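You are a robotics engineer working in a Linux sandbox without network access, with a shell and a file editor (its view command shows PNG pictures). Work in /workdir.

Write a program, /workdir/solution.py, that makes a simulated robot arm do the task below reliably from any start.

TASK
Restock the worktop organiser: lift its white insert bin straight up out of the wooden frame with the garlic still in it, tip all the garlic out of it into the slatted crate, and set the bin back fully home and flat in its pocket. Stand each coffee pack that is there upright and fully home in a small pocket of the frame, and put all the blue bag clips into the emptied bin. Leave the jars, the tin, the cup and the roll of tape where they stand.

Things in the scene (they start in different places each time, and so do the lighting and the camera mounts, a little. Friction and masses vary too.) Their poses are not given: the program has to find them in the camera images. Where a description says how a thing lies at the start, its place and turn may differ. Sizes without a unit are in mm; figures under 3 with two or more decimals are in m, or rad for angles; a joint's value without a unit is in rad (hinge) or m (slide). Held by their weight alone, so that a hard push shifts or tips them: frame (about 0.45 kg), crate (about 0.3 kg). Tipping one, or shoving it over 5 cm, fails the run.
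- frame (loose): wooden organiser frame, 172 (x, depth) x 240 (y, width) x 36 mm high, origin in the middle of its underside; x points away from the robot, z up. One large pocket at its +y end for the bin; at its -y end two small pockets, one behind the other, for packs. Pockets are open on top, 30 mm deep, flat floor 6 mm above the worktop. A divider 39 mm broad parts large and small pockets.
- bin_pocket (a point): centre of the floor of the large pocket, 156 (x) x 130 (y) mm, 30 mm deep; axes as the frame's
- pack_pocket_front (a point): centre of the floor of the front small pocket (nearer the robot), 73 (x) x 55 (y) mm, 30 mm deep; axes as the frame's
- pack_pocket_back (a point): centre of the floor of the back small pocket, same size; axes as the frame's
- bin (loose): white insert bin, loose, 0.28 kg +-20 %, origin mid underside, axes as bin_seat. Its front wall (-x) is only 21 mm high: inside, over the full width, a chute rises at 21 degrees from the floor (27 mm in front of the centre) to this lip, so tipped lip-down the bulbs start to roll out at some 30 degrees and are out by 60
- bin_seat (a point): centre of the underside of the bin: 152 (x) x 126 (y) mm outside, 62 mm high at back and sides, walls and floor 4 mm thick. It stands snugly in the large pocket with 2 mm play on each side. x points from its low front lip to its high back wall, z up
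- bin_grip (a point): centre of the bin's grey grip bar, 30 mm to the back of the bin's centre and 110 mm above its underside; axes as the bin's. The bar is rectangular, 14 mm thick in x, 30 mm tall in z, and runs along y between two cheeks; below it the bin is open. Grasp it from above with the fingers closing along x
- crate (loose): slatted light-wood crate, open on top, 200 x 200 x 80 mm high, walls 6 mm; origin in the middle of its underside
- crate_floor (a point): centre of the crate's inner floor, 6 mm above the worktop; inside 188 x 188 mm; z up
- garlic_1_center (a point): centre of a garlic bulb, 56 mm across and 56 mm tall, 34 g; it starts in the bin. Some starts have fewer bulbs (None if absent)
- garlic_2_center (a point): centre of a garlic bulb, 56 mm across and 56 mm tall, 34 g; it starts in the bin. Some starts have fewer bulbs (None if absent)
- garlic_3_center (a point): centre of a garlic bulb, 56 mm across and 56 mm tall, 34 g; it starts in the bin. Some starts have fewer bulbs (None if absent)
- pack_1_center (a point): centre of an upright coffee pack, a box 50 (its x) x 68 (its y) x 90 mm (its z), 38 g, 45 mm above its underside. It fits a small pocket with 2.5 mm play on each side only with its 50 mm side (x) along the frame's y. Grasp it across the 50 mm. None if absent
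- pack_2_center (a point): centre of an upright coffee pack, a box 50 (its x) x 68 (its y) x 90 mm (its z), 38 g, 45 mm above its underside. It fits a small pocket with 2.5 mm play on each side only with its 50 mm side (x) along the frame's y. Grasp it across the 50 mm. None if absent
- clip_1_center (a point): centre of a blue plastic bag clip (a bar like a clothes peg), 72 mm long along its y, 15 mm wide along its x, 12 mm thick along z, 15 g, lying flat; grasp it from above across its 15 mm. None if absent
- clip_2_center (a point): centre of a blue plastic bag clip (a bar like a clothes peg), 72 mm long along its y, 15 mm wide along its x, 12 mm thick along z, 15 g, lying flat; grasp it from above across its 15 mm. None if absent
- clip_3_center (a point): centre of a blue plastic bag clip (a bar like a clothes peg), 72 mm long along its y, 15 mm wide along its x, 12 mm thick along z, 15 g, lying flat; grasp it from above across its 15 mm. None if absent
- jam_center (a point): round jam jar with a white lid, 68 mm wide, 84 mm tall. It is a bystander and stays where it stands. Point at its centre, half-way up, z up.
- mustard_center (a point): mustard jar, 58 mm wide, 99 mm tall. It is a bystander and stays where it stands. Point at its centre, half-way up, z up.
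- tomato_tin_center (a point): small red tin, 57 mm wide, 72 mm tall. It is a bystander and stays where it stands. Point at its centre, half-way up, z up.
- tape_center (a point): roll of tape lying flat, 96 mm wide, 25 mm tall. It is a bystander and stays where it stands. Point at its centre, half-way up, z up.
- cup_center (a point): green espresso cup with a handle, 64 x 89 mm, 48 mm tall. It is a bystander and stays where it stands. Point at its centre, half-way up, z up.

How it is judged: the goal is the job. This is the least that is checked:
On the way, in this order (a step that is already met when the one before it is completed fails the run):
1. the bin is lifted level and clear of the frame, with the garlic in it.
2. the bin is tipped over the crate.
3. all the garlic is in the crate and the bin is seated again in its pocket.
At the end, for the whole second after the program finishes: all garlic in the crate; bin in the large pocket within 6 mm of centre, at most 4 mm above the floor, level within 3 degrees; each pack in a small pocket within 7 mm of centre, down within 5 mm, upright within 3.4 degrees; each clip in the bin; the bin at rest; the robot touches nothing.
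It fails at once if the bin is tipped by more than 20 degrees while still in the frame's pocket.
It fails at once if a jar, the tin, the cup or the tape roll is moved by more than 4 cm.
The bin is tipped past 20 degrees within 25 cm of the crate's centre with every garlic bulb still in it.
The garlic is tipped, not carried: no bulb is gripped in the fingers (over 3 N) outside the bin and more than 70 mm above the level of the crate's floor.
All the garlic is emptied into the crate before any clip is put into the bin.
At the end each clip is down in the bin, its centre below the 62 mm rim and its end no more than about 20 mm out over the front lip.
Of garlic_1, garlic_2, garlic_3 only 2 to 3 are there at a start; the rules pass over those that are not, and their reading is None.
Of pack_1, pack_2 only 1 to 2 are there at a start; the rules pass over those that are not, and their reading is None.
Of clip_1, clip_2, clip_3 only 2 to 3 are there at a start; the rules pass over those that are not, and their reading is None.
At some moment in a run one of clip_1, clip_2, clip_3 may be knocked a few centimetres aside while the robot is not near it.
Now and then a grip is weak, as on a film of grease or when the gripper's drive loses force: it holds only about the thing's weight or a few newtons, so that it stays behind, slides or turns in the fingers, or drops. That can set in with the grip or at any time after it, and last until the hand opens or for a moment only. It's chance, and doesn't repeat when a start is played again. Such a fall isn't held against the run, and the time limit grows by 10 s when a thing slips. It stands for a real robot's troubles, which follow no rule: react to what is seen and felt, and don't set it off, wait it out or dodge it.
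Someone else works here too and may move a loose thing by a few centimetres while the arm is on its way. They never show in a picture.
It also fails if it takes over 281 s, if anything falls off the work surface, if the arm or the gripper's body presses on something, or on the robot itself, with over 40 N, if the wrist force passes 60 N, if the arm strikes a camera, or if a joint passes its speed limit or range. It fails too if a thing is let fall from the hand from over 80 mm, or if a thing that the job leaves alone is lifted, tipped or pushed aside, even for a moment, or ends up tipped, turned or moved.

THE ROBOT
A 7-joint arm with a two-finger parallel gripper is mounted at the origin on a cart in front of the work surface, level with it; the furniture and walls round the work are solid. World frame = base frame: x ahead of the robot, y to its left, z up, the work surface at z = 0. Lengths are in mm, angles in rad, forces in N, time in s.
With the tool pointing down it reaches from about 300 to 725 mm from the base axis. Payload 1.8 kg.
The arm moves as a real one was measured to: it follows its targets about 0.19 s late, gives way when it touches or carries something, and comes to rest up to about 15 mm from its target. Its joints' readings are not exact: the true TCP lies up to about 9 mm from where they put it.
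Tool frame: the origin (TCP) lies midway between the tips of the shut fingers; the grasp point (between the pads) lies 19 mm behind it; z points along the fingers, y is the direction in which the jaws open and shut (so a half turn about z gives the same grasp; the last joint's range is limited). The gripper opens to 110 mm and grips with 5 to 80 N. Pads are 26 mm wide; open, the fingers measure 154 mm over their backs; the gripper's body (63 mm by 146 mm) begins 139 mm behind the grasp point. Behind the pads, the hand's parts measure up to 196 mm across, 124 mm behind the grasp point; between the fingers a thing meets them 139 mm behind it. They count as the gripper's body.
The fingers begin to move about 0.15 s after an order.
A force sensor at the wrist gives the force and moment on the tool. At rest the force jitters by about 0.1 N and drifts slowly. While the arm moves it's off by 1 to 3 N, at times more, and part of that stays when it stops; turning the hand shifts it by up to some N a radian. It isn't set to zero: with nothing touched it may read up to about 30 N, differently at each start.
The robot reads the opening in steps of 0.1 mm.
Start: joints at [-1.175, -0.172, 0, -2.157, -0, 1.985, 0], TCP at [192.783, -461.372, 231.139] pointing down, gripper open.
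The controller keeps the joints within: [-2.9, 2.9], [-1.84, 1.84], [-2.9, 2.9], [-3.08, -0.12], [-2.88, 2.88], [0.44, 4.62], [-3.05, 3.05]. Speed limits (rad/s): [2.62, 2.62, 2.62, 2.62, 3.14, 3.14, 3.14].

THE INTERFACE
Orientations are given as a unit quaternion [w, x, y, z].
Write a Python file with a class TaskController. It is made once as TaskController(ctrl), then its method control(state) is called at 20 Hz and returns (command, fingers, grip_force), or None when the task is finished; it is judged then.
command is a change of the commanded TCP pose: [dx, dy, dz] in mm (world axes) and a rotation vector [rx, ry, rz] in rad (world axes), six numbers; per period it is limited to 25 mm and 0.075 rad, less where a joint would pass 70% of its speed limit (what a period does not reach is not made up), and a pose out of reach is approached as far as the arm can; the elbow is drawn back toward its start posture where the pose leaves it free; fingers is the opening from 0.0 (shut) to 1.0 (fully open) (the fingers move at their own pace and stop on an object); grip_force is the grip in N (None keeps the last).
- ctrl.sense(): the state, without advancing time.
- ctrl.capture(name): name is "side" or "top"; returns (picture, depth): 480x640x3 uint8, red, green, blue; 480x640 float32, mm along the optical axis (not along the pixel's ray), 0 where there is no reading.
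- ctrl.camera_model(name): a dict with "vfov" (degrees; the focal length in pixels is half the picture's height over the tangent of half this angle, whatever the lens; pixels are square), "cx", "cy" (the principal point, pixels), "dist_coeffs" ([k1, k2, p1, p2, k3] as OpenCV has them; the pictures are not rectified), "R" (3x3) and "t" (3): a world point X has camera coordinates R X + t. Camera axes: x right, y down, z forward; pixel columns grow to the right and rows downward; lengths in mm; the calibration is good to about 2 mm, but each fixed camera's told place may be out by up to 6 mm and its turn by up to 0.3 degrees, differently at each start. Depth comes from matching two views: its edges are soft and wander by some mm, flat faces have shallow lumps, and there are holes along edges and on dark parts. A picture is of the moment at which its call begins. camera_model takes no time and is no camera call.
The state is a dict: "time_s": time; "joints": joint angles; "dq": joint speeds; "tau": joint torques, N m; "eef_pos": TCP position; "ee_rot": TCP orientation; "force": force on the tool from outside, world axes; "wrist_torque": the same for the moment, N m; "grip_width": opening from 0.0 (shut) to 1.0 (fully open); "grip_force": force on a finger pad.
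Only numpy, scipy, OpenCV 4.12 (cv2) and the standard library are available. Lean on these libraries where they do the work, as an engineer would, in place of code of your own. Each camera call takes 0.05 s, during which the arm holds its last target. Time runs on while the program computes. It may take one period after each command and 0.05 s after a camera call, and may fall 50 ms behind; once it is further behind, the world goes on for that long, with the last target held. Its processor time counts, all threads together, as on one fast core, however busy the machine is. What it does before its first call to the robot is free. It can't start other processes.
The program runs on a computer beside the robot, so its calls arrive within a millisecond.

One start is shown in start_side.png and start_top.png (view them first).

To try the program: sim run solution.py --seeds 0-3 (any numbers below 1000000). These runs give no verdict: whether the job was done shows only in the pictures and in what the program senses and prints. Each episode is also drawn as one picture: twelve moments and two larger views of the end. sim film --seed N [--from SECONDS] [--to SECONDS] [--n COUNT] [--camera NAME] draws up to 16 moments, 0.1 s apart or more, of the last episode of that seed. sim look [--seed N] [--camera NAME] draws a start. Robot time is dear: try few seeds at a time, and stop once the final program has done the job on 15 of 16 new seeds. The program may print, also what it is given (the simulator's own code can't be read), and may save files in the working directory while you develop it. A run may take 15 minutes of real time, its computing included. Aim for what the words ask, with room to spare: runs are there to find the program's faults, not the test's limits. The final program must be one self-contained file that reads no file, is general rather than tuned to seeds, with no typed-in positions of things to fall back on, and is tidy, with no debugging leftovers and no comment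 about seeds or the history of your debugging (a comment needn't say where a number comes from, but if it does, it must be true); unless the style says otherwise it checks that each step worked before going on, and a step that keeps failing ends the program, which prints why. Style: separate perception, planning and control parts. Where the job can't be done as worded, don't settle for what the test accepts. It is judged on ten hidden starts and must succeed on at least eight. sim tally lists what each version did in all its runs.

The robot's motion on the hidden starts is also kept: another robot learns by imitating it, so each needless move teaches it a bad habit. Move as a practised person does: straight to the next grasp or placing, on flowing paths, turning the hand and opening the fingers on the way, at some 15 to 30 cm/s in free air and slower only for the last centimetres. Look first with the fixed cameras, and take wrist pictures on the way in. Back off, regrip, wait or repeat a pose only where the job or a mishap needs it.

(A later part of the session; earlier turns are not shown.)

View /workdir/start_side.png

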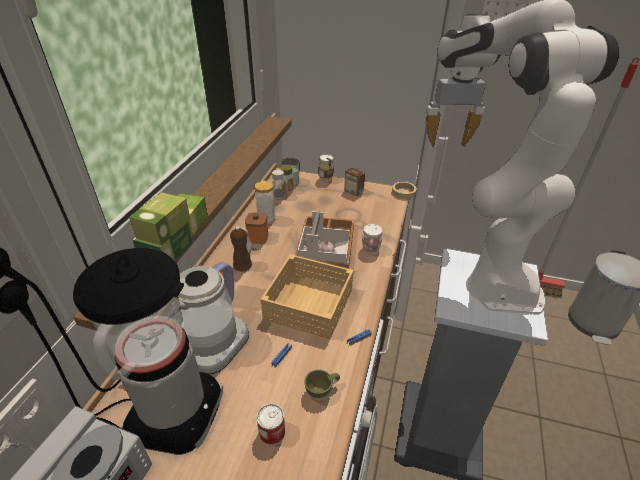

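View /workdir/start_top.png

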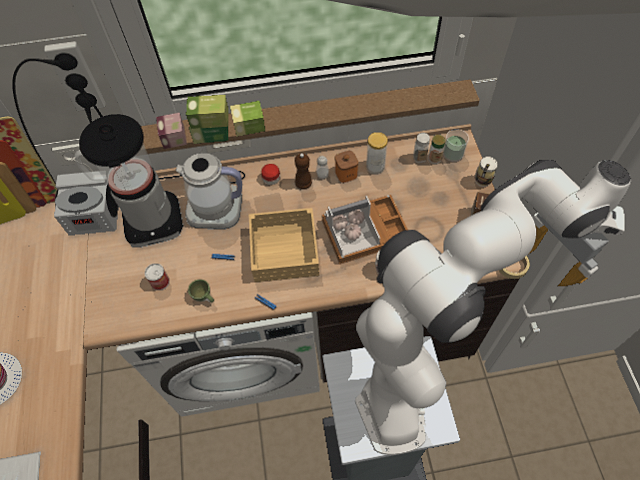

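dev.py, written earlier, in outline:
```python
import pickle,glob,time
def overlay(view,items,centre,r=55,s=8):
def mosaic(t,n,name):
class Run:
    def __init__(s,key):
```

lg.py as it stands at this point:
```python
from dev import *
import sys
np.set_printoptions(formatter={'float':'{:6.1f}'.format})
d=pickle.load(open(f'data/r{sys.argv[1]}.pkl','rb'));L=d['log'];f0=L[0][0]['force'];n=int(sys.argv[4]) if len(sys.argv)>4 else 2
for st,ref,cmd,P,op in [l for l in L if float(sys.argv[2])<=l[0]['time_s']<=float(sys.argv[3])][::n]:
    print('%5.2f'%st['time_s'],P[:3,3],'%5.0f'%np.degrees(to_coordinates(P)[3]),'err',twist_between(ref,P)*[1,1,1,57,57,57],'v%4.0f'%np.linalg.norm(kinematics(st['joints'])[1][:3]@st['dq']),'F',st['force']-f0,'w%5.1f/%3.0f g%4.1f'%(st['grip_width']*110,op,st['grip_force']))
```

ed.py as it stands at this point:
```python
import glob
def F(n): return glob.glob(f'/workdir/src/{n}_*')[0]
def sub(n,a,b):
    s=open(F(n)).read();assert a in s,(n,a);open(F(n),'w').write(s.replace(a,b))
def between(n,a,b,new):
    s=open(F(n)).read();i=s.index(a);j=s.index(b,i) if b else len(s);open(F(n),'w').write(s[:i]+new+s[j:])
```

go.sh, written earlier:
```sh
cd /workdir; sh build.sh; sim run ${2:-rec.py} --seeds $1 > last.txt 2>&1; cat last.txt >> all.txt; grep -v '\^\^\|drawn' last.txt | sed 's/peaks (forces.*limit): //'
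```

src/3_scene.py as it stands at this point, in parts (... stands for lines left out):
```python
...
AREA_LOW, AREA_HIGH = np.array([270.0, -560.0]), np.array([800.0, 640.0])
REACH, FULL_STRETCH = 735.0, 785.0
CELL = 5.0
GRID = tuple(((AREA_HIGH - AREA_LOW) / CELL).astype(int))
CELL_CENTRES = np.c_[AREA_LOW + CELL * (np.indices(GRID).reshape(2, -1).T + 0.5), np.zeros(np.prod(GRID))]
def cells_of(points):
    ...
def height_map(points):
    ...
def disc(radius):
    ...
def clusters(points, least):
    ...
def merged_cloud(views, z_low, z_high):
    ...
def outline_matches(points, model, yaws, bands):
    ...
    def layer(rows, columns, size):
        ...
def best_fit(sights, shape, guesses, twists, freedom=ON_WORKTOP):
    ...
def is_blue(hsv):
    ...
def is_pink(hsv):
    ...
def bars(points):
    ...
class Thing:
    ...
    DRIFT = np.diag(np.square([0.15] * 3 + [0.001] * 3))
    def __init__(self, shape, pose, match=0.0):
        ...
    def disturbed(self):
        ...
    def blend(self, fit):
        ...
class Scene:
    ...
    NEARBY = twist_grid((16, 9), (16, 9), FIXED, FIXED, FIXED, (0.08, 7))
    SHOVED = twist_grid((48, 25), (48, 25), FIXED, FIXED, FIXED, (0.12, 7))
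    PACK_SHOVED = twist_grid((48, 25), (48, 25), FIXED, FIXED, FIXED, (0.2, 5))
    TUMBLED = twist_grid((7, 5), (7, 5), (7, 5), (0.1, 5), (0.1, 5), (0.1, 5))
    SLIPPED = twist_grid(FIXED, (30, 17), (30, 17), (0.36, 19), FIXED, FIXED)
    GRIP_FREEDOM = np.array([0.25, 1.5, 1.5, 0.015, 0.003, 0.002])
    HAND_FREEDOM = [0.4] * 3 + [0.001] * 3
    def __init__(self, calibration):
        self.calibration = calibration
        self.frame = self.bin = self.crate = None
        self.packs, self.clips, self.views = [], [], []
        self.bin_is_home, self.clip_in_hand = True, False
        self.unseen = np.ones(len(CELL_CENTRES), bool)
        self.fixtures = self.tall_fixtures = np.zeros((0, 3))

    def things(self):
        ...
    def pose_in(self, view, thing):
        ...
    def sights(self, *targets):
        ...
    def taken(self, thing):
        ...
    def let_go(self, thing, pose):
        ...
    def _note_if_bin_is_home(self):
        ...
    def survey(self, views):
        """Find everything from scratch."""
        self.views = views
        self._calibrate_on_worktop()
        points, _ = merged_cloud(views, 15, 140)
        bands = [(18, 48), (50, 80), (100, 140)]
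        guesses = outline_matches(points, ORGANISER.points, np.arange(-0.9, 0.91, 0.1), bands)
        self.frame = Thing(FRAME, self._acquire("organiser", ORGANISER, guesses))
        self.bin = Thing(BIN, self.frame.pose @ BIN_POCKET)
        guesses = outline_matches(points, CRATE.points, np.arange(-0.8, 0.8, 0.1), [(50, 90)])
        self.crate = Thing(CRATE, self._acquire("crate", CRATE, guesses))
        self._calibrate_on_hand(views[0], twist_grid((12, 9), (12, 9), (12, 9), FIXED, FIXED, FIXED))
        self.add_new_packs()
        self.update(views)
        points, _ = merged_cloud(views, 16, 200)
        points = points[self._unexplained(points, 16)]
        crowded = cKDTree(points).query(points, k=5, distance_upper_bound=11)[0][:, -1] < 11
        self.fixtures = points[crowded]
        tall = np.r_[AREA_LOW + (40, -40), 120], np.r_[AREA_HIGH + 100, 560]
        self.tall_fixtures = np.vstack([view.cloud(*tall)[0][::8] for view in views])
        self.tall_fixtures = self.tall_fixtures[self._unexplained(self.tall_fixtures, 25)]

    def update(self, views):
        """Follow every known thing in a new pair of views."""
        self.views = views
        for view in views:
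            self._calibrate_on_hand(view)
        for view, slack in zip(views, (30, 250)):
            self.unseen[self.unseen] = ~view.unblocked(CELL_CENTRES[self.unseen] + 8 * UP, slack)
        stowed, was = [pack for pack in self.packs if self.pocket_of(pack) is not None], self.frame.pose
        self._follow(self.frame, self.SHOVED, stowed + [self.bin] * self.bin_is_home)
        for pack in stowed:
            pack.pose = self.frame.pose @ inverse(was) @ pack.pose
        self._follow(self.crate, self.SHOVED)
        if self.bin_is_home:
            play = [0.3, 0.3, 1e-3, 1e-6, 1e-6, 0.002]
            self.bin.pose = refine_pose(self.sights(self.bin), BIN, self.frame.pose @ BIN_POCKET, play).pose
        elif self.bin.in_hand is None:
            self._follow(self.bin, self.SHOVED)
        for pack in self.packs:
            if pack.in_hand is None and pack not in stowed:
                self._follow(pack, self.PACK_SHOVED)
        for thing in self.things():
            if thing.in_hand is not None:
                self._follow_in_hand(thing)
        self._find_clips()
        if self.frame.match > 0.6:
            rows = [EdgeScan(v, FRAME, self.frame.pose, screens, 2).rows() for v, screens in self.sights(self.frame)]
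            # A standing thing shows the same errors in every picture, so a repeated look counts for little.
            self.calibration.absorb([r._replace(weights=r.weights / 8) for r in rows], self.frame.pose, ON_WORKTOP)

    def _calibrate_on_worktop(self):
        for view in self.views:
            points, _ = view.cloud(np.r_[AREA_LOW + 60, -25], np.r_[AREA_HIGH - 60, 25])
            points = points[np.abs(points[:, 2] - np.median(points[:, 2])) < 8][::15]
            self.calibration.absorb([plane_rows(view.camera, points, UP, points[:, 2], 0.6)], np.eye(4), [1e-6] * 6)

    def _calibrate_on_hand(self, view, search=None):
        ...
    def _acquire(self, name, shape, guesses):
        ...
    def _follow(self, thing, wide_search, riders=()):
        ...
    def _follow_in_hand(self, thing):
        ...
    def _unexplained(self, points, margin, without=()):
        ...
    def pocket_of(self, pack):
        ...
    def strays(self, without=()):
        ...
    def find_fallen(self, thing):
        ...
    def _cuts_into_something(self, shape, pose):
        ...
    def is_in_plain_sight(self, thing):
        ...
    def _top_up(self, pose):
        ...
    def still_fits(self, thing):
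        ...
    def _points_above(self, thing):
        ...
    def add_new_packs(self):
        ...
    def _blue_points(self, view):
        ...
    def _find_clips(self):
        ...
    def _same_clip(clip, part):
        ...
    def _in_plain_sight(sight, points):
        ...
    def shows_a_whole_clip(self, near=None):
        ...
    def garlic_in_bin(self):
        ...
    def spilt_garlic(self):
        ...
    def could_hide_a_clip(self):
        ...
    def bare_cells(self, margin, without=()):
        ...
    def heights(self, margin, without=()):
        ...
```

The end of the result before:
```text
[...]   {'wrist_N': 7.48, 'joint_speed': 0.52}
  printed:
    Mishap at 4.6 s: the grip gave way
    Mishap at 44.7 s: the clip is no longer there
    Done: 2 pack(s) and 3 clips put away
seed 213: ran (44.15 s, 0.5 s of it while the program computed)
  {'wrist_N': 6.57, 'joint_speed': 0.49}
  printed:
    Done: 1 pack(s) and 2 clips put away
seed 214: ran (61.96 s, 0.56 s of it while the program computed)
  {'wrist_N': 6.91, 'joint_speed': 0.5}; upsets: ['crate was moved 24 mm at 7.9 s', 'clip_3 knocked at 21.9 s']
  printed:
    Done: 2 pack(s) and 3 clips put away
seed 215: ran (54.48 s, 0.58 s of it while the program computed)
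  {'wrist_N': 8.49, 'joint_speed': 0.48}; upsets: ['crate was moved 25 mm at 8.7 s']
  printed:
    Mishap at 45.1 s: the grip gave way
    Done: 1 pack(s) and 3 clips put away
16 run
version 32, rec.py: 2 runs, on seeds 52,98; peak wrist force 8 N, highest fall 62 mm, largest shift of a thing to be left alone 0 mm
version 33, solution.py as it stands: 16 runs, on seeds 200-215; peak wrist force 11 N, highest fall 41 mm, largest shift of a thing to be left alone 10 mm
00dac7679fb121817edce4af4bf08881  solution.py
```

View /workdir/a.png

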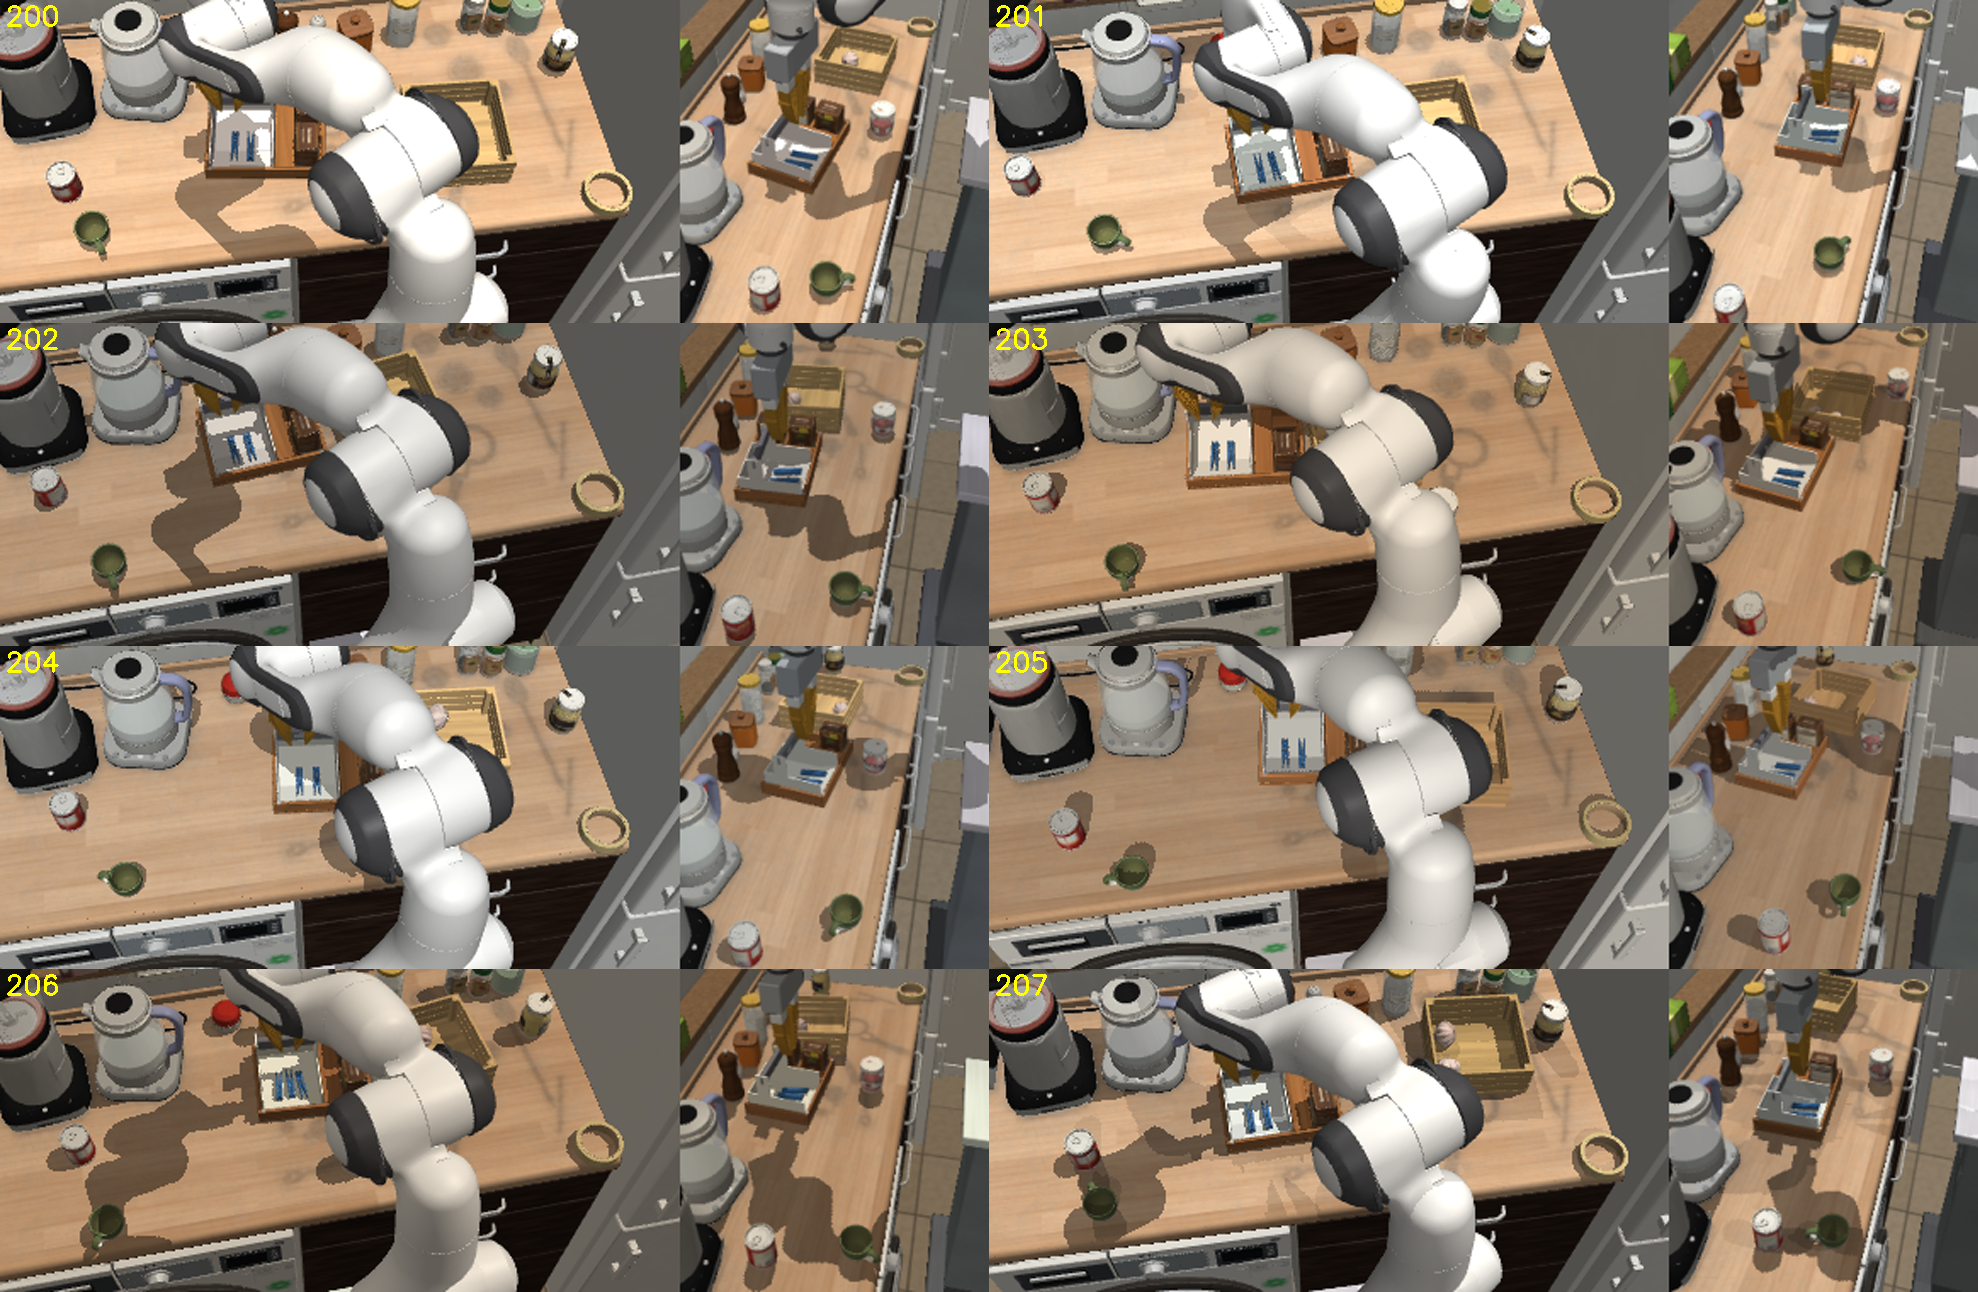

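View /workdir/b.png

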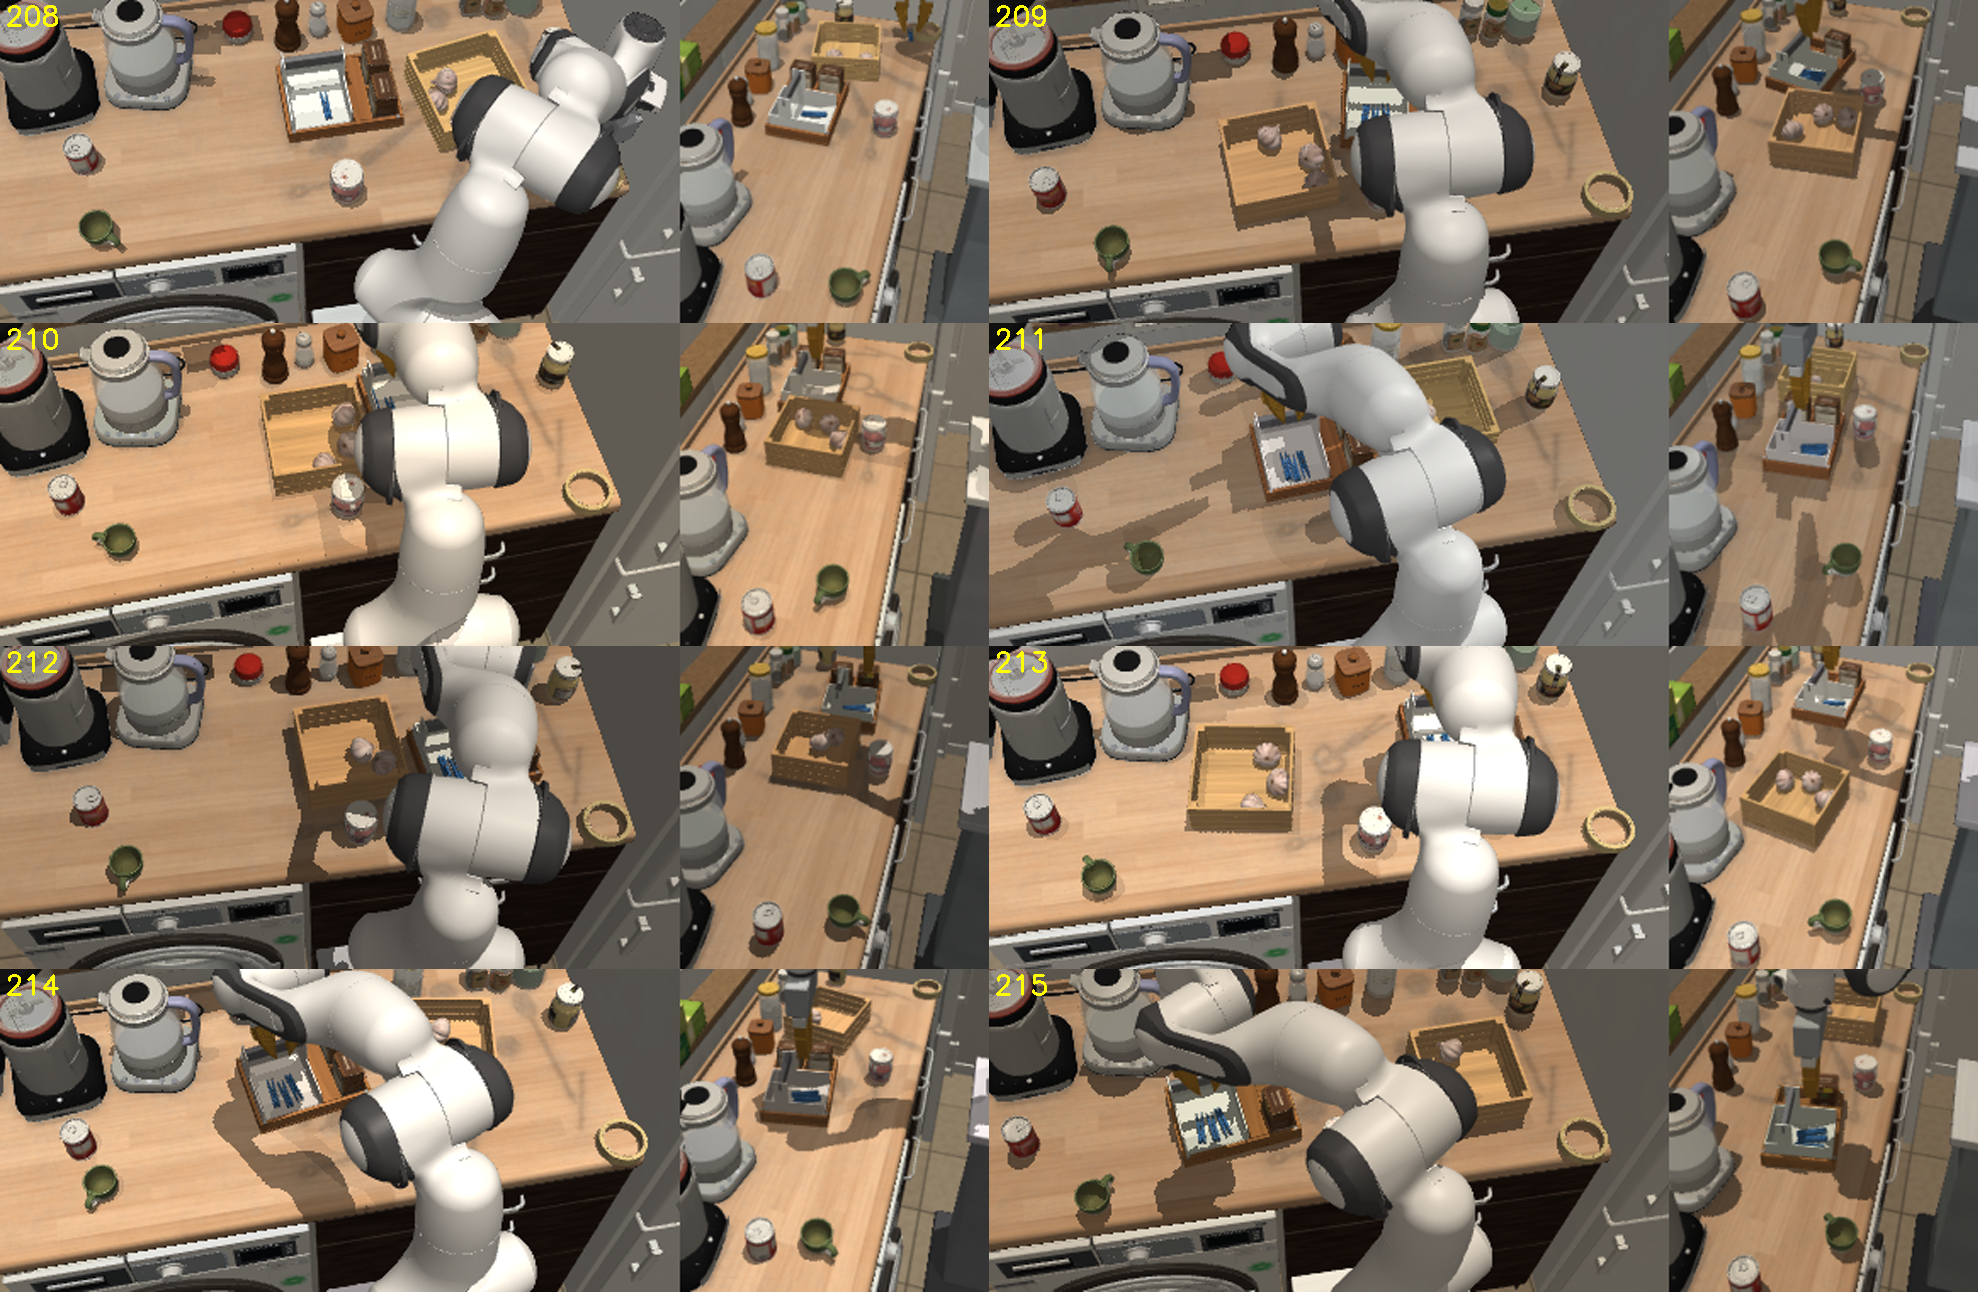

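```bash
cd /workdir && cp solution.py v33.py; cp last.txt v33.txt; sh go.sh 208 | grep -v "bin w\|pack w"; sim tally | tail -3; grep -n "AREA_LOW.*=" src/*.py; grep -n "def merged_cloud" -A14 src/*.py; grep -n "def cloud" -A22 src/*.py; grep -n "class View" -A28 src/*.py
```

```text
seed 208: ran (55.84 s, 0.64 s of it while the program computed)
  {'wrist_N': 15.39, 'joint_speed': 0.51}; upsets: ['clip_1 knocked at 31.3 s']
  printed:
      38.2 got clip w12.7 at [553.2 337.6   2.4] frame [596.5  33.3] rel [-37.7 305.2   6. ] m1.00
      41.7 put clip w12.7 at [570.2  64.   25.7] frame [596.4  33.3] rel [-25.6  31.2  29.3] m1.00
    Mishap at 45.6 s: the fingers met something on the way down
    Mishap at 47.8 s: the fingers met something on the way down
    Mishap at 50.0 s: the fingers met something on the way down
    Mishap at 52.2 s: the fingers met something on the way down
    Mishap at 54.4 s: the fingers met something on the way down
    Stopped: a step failed 5 times running: the fingers met something on the way down
    key 15832
1 run
version 31, p.py: 12 runs, on seeds 52,98,102,104-112; peak wrist force 5 N, highest fall 57 mm, largest shift of a thing to be left alone 0 mm
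version 32, rec.py: 3 runs, on seeds 52,98,208; peak wrist force 15 N, highest fall 62 mm, largest shift of a thing to be left alone 9 mm
version 33, solution.py as it stands: 16 runs, on seeds 200-215; peak wrist force 11 N, highest fall 41 mm, largest shift of a thing to be left alone 10 mm
src/3_scene.py:6:AREA_LOW, AREA_HIGH = np.array([270.0, -560.0]), np.array([800.0, 640.0])
src/3_scene.py:400:        keep = np.all((points > np.r_[AREA_LOW, -25]) & (points < np.r_[AREA_HIGH, 110]), axis=1)
src/3_scene.py:37:def merged_cloud(views, z_low, z_high):
src/3_scene.py-38-    clouds = [view.cloud(np.r_[AREA_LOW, z_low], np.r_[AREA_HIGH, z_high]) for view in views]
src/3_scene.py-39-    return [np.vstack(part) for part in zip(*clouds)]
src/3_scene.py-40-
src/3_scene.py-41-
src/3_scene.py-42-def outline_matches(points, model, yaws, bands):
src/3_scene.py-43-    """The likeliest places of a model on the worktop, from its outline in each band of height."""
src/3_scene.py-44-    half = 36
src/3_scene.py-45-
src/3_scene.py-46-    def layer(rows, columns, size):
src/3_scene.py-47-        image = np.zeros(size, np.float32)
src/3_scene.py-48-        image[rows, columns] = 1
src/3_scene.py-49-        return cv2.GaussianBlur(cv2.dilate(image, np.ones((2, 2))), None, 1.0)
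src/3_scene.py-50-
src/3_scene.py-51-    layers = [layer(*cells_of(points[(points[:, 2] > low) & (points[:, 2] < high)]), GRID) for low, high in bands]
src/2_vision.py:66:    def cloud(self, low, high):
src/2_vision.py-67-        """The measured points within a world box, without those smeared across edges, and their colours."""
src/2_vision.py-68-        pixels, _ = self.camera.project(box(*zip(low, high)))
src/2_vision.py-69-        (u0, v0), (u1, v1) = np.clip([pixels.min(0), pixels.max(0) + 1], 0, (640, 480)).astype(int)
src/2_vision.py-70-        window = np.s_[v0:v1, u0:u1]
src/2_vision.py-71-        depth = self.smooth_depth[window]
src/2_vision.py-72-        sound = (depth > 0) & (depth - self.nearest[window] < 18)
src/2_vision.py-73-        points = apply(self.camera.pose, self.camera.rays[window][sound] * depth[sound, None] * self.camera.depth_scale)
src/2_vision.py-74-        inside = np.all((points > low) & (points < high), axis=1)
src/2_vision.py-75-        return points[inside], self.hsv[window][sound][inside].astype(int)
src/2_vision.py-76-
src/2_vision.py-77-
src/2_vision.py-78-# Linear measurements: moving a point by d explains gradient . d of its residual.
src/2_vision.py-79-Rows = namedtuple("Rows", "camera points gradients residuals weights from_depth", defaults=[False])
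src/2_vision.py-80-
src/2_vision.py-81-
src/2_vision.py-82-def twist_jacobian(points, gradients, centre):
src/2_vision.py-83-    return np.hstack([gradients, np.cross(points - centre, gradients)])
src/2_vision.py-84-
src/2_vision.py-85-
src/2_vision.py-86-class EdgeScan:
src/2_vision.py-87-    """How sharply a picture changes across the visible edges of a posed shape."""
src/2_vision.py-88-    STEP = 0.5
src/2_vision.py:41:class View:
src/2_vision.py-42-    """One picture with its depth, and the state of the robot when it was taken."""
src/2_vision.py-43-
src/2_vision.py-44-    def __init__(self, camera, picture, depth, joints, opening):
src/2_vision.py-45-        self.camera, self.joints = camera, np.array(joints)
src/2_vision.py-46-        self.colour = picture.astype(np.float32)
src/2_vision.py-47-        self.hsv = cv2.cvtColor(picture, cv2.COLOR_RGB2HSV)
src/2_vision.py-48-        self.hand_shape = hand_shape(round(opening))
src/2_vision.py-49-        self.smooth_depth = cv2.medianBlur(depth, 3)
src/2_vision.py-50-        self.nearest = cv2.erode(np.where(self.smooth_depth > 0, self.smooth_depth, np.float32(1e4)), None)
src/2_vision.py-51-
src/2_vision.py-52-    def moved(self, motion):
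src/2_vision.py-53-        """The same view as if the camera had made a rigid motion along with what it shows."""
src/2_vision.py-54-        view = copy(self)
src/2_vision.py-55-        view.camera = copy(self.camera)
src/2_vision.py-56-        view.camera.pose = motion @ self.camera.pose
src/2_vision.py-57-        return view
src/2_vision.py-58-
src/2_vision.py-59-    def unblocked(self, points, slack):
src/2_vision.py-60-        """Which world points are in the picture with nothing measured well in front of them."""
src/2_vision.py-61-        pixels, depths = self.camera.project(points)
src/2_vision.py-62-        inside = np.all((pixels > 3) & (pixels < (636, 476)), axis=1)
src/2_vision.py-63-        u, v = np.clip(pixels.round().astype(int), 0, (639, 479)).T
src/2_vision.py-64-        return inside & (self.nearest[v, u] > depths - slack)
src/2_vision.py-65-
src/2_vision.py-66-    def cloud(self, low, high):
src/2_vision.py-67-        """The measured points within a world box, without those smeared across edges, and their colours."""
src/2_vision.py-68-        pixels, _ = self.camera.project(box(*zip(low, high)))
src/2_vision.py-69-        (u0, v0), (u1, v1) = np.clip([pixels.min(0), pixels.max(0) + 1], 0, (640, 480)).astype(int)
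```

```bash
cd /workdir && cat > t13.py <<'E'
from dev import *
import re
keys=list(dict.fromkeys(re.findall(r'key (\d+)',open('all.txt').read())[::-1]))[:6]
T=[]
for key in keys:
    r=Run(key);s0=r.scene(0)
    points,_=merged_cloud(s0.views,16,200);points=points[s0._unexplained(points,16)]
    fx=points[cKDTree(points).query(points,k=5,distance_upper_bound=11)[0][:,-1]<11]
    k=int(np.argmin(abs(np.array(r.times)-38)));s=r.scene(k)
    col=[]
    for S,P in (s0,fx),(s0,merged_cloud(s0.views,9,60)[0]),(s,merged_cloud(s.views,12,60)[0]),(s,[]):
        V=S.views[1]
        X,Y=np.mgrid[520:320:-2/3,-370:-570:-2/3]
        px=V.camera.project(np.c_[X.ravel(),Y.ravel(),0*X.ravel()+25])[0].reshape(*X.shape,2).astype(np.float32)
        im=cv2.remap(V.colour[:,:,::-1].astype(np.uint8),px[...,0],px[...,1],cv2.INTER_CUBIC)
        for p in P: cv2.circle(im,(int((-370-p[1])*1.5),int((520-p[0])*1.5)),1,(0,0,255),-1)
        col.append(im)
    T.append(np.vstack(col))
cv2.imwrite('a.png',np.hstack(T))
E
python t13.py; python lg.py 15832 43.5 46 4
```

View /workdir/a.png

```text
43.50 [ 527.5  -66.3  124.0]   -19 err [  12.4   16.0    0.3   -0.0   -0.0    3.6] v 247 F [   0.5   -0.1   -0.2] w 40.0/ 40 g 0.0
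43.80 [ 499.6 -132.9  120.6]   -30 err [   5.9    5.3    0.7    0.0   -0.1    1.9] v 231 F [   0.4    0.2    0.5] w 40.0/ 40 g 0.0
44.00 [ 481.4 -176.3  117.1]   -38 err [   4.8    6.5    0.9    0.0   -0.1    1.8] v 243 F [   1.1   -0.1   -0.3] w 40.0/ 40 g 0.0
44.20 [ 462.3 -220.5  114.7]   -45 err [   2.8    7.0    2.3   -0.0   -0.2    1.9] v 239 F [   0.7    0.5   -0.5] w 40.0/ 40 g 0.0
44.50 [ 434.9 -284.4  105.6]   -56 err [   0.7    9.3    3.4   -0.0   -0.4    1.8] v 225 F [   0.1   -0.7    0.5] w 40.0/ 40 g 0.0
44.70 [ 420.8 -324.1   93.0]   -63 err [   2.8   11.7    5.9    0.0   -0.5    2.0] v 232 F [   0.4   -0.0   -0.1] w 40.0/ 40 g 0.0
44.90 [ 404.5 -363.6   75.5]   -71 err [   1.9   11.3    6.8    0.0   -0.5    2.0] v 215 F [  -0.5   -0.4    0.2] w 40.0/ 40 g 0.0
45.10 [ 391.2 -394.8   59.8]   -77 err [   2.2   14.6    8.0   -0.0   -0.2    2.6] v 157 F [  -0.9   -1.1    0.2] w 40.0/ 40 g 0.0
45.40 [ 383.0 -419.8   41.5]   -82 err [   0.0    5.2    3.7   -0.0   -0.0    0.7] v  74 F [  -0.1   -0.7    0.9] w 40.0/ 40 g 0.0
45.60 [ 383.1 -424.5   27.2]   -82 err [   1.1    3.5    4.0   -0.1   -0.0    0.1] v  79 F [  -0.4   -0.6    0.4] w 40.0/ 40 g 0.0
45.80 [ 386.8 -427.4   24.7]   -82 err [   3.7   -2.5    1.3   -0.1   -0.4    0.1] v  10 F [  -0.3   -0.5    1.4] w 40.0/ 40 g 0.3
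46.00 [ 386.7 -426.0   25.4]   -82 err [   3.6   -1.2   -0.9   -0.1   -0.2    0.1] v  32 F [   0.2   -0.6   -0.3] w 40.0/ 40 g 0.0
```

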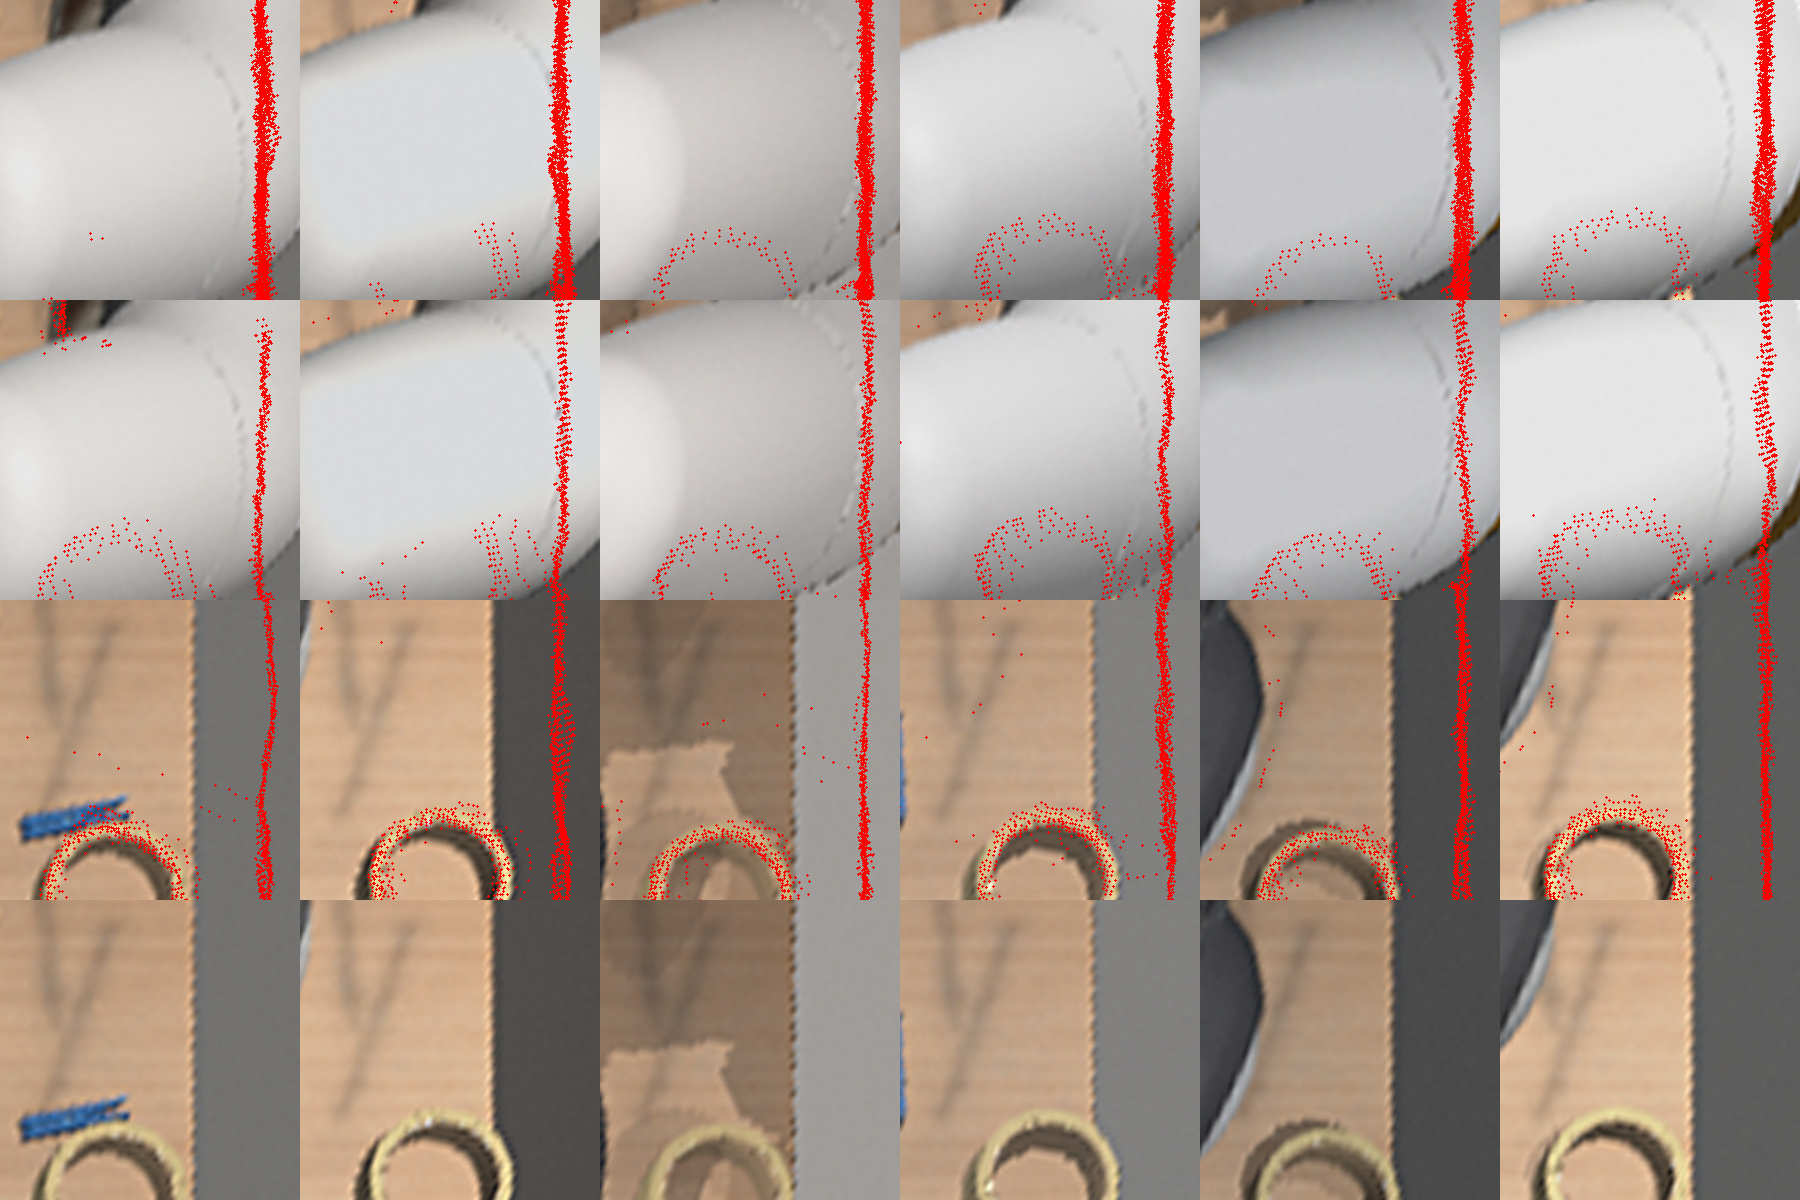

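```bash
cd /workdir && sed -n 1,36p src/3_scene.py; python - <<'E'
from ed import *
sub(3,"        self.unseen = np.ones(len(CELL_CENTRES), bool)\n","        self.unseen, self.unmapped = np.ones((2, len(CELL_CENTRES)), bool)\n")
sub(3,'''        points, _ = merged_cloud(views, 16, 200)
        points = points[self._unexplained(points, 16)]
        crowded = cKDTree(points).query(points, k=5, distance_upper_bound=11)[0][:, -1] < 11
        self.fixtures = points[crowded]
''','''        self.fixtures = self._fixtures_among(merged_cloud(views, 16, 200)[0])
''')
sub(3,'''        self._find_clips()
        if self.frame.match''','''        self._find_clips()
        self._map_uncovered(views[1])
        if self.frame.match''')
sub(3,'''    def _calibrate_on_worktop(self):''','''    def _fixtures_among(self, points):
        """The points that belong to no known thing and lie too densely to be noise."""
        points = points[self._unexplained(points, 16)]
        return points[cKDTree(points).query(points, k=5, distance_upper_bound=11)[0][:, -1] < 11]

    def _map_uncovered(self, top):
        """Add the fixtures on those parts of the worktop that the arm has so far hidden from the top camera."""
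        covered = np.zeros(len(CELL_CENTRES), np.uint8)
        covered[self.unmapped] = ~top.unblocked(CELL_CENTRES[self.unmapped] + 20 * UP, 250)
        fresh = self.unmapped & (cv2.dilate(covered.reshape(GRID), disc(20)).ravel() == 0)
        fresh &= np.linalg.norm((CELL_CENTRES - self.calibration.hand_pose(top.joints)[:3, 3])[:, :2], axis=1) > 130
        if fresh.any():
            self.unmapped &= ~fresh
            centres = CELL_CENTRES[fresh]
            points = self._fixtures_among(top.cloud(centres.min(0) + (-15, -15, 16), centres.max(0) + (15, 15, 110))[0])
            self.fixtures = np.vstack([self.fixtures, points[fresh.reshape(GRID)[cells_of(points)]]])

    def _calibrate_on_worktop(self):''')
E
cat > t14.py <<'E'
from dev import *
import re
keys=list(dict.fromkeys(re.findall(r'key (\d+)',open('all.txt').read())[::-1]))[:20]
T=[]
for key in keys:
    r=Run(key);s0=r.scene(0)
    s0._map_uncovered(s0.views[1]);fx=s0._fixtures_among(merged_cloud(s0.views,16,200)[0]);un=s0.unmapped;n0=len(fx);tt=[]
    tall = np.r_[AREA_LOW + (40, -40), 120], np.r_[AREA_HIGH + 100, 560]
    tf = np.vstack([view.cloud(*tall)[0][::8] for view in s0.views]);tf=tf[s0._unexplained(tf,25)]
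    when=None
    for k in range(1,len(r.times)):
        s=r.scene(k);s.fixtures=fx;s.unmapped=un;s.tall_fixtures=tf;t=time.time();s._map_uncovered(s.views[1]);tt.append(time.time()-t);fx=s.fixtures
        if when is None and not un.reshape(GRID)[cells_of(np.array([[360,-420,0.]]))][0]: when=r.times[k]
        if key=='15832' and 41<r.times[k]<45.5:
            for c in s.clips:
                g=clip_grasp(s,c);print(r.times[k],c.pose[:3,3],g.on_thing[:3,3],round(tilt_of(g.on_thing),2),g.clearance)
    print(key,n0,len(fx)-n0,round(max(tt),4),round(np.mean(tt),4),when)
    im=np.full((265,450,3),255,np.uint8)
    for P,c in (fx[:n0],(160,160,160)),(fx[n0:],(0,0,255)):
        for p in P: cv2.circle(im,(int((330-p[1])/2),int((800-p[0])/2)),1,c,-1)
    cv2.putText(im,key,(3,255),0,.5,0);im[:,0]=0;im[0]=0
    T.append(im)
mosaic(T,4,'a.png')
E
python t14.py
```

View /workdir/a.png

```text
# =============================================================================
# Perception: finding and following the things
# =============================================================================

# The part of the worktop that is mapped, and the arm's reach over it.
AREA_LOW, AREA_HIGH = np.array([270.0, -560.0]), np.array([800.0, 640.0])
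REACH, FULL_STRETCH = 735.0, 785.0
CELL = 5.0
GRID = tuple(((AREA_HIGH - AREA_LOW) / CELL).astype(int))
CELL_CENTRES = np.c_[AREA_LOW + CELL * (np.indices(GRID).reshape(2, -1).T + 0.5), np.zeros(np.prod(GRID))]


def cells_of(points):
    return tuple(np.clip((points[:, :2] - AREA_LOW) // CELL, 0, np.array(GRID) - 1).astype(int).T)


def height_map(points):
    heights = np.zeros(GRID, np.float32)
    np.maximum.at(heights, cells_of(points), np.float32(points[:, 2]))
    heights[[0, -1]] = heights[:, [0, -1]] = 0
    return heights


def disc(radius):
    size = 2 * round(radius / CELL) + 1
    return cv2.getStructuringElement(cv2.MORPH_ELLIPSE, (size, size))


def clusters(points, least):
    """Index arrays of the groups of at least so many points that touch when seen from above."""
    occupied = np.zeros(GRID, np.uint8)
    occupied[cells_of(points)] = 1
    labels = cv2.connectedComponents(cv2.dilate(occupied, np.ones((2, 2))))[1][cells_of(points)]
    return [np.flatnonzero(labels == label) for label in np.flatnonzero(np.bincount(labels) >= least)]


41.75 [ 382.9  -427.59    6.  ] [ 0. 27. -3.] 3.14 9.0
43.5 [ 382.91 -427.56    6.  ] [ 0. 27. -3.] 3.14 9.0
44.3 [ 381.83 -428.09    6.  ] [ 0. 27. -3.] 3.14 9.0
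45.1 [ 382.28 -428.02    6.  ] [ 0. 27. -3.] 3.14 9.0
15832 23519 1407 0.0115 0.0016 2.25
19062 23800 1578 0.016 0.0021 2.2
16216 22900 1625 0.0189 0.0022 6.1167
18901 23344 1539 0.0204 0.0017 2.5
16231 23587 1777 0.0112 0.0018 2.45
16273 22909 1574 0.0214 0.002 2.4
15577 23768 1546 0.0179 0.003 2.475
14654 23951 1534 0.0068 0.0012 2.6167
15021 23579 1468 0.0197 0.002 2.25
14135 23278 1574 0.0197 0.0026 2.4083
13118 22443 2014 0.007 0.0013 2.7833
15212 23865 1825 0.0195 0.0018 2.3917
16206 22570 1453 0.0185 0.0022 6.425
16802 23403 1456 0.018 0.0021 2.3083
Traceback (most recent call last):
  File "/workdir/t14.py", line 6, in <module>
    r=Run(key);s0=r.scene(0)
  File "/workdir/dev.py", line 19, in __init__
    s.__dict__.update(pickle.load(open(f'/workdir/data/r{key}.pkl','rb')))
                                  ~~~~^^^^^^^^^^^^^^^^^^^^^^^^^^^^^^^^^^
FileNotFoundError: [Errno 2] No such file or directory: '/workdir/data/r18087.pkl'
```

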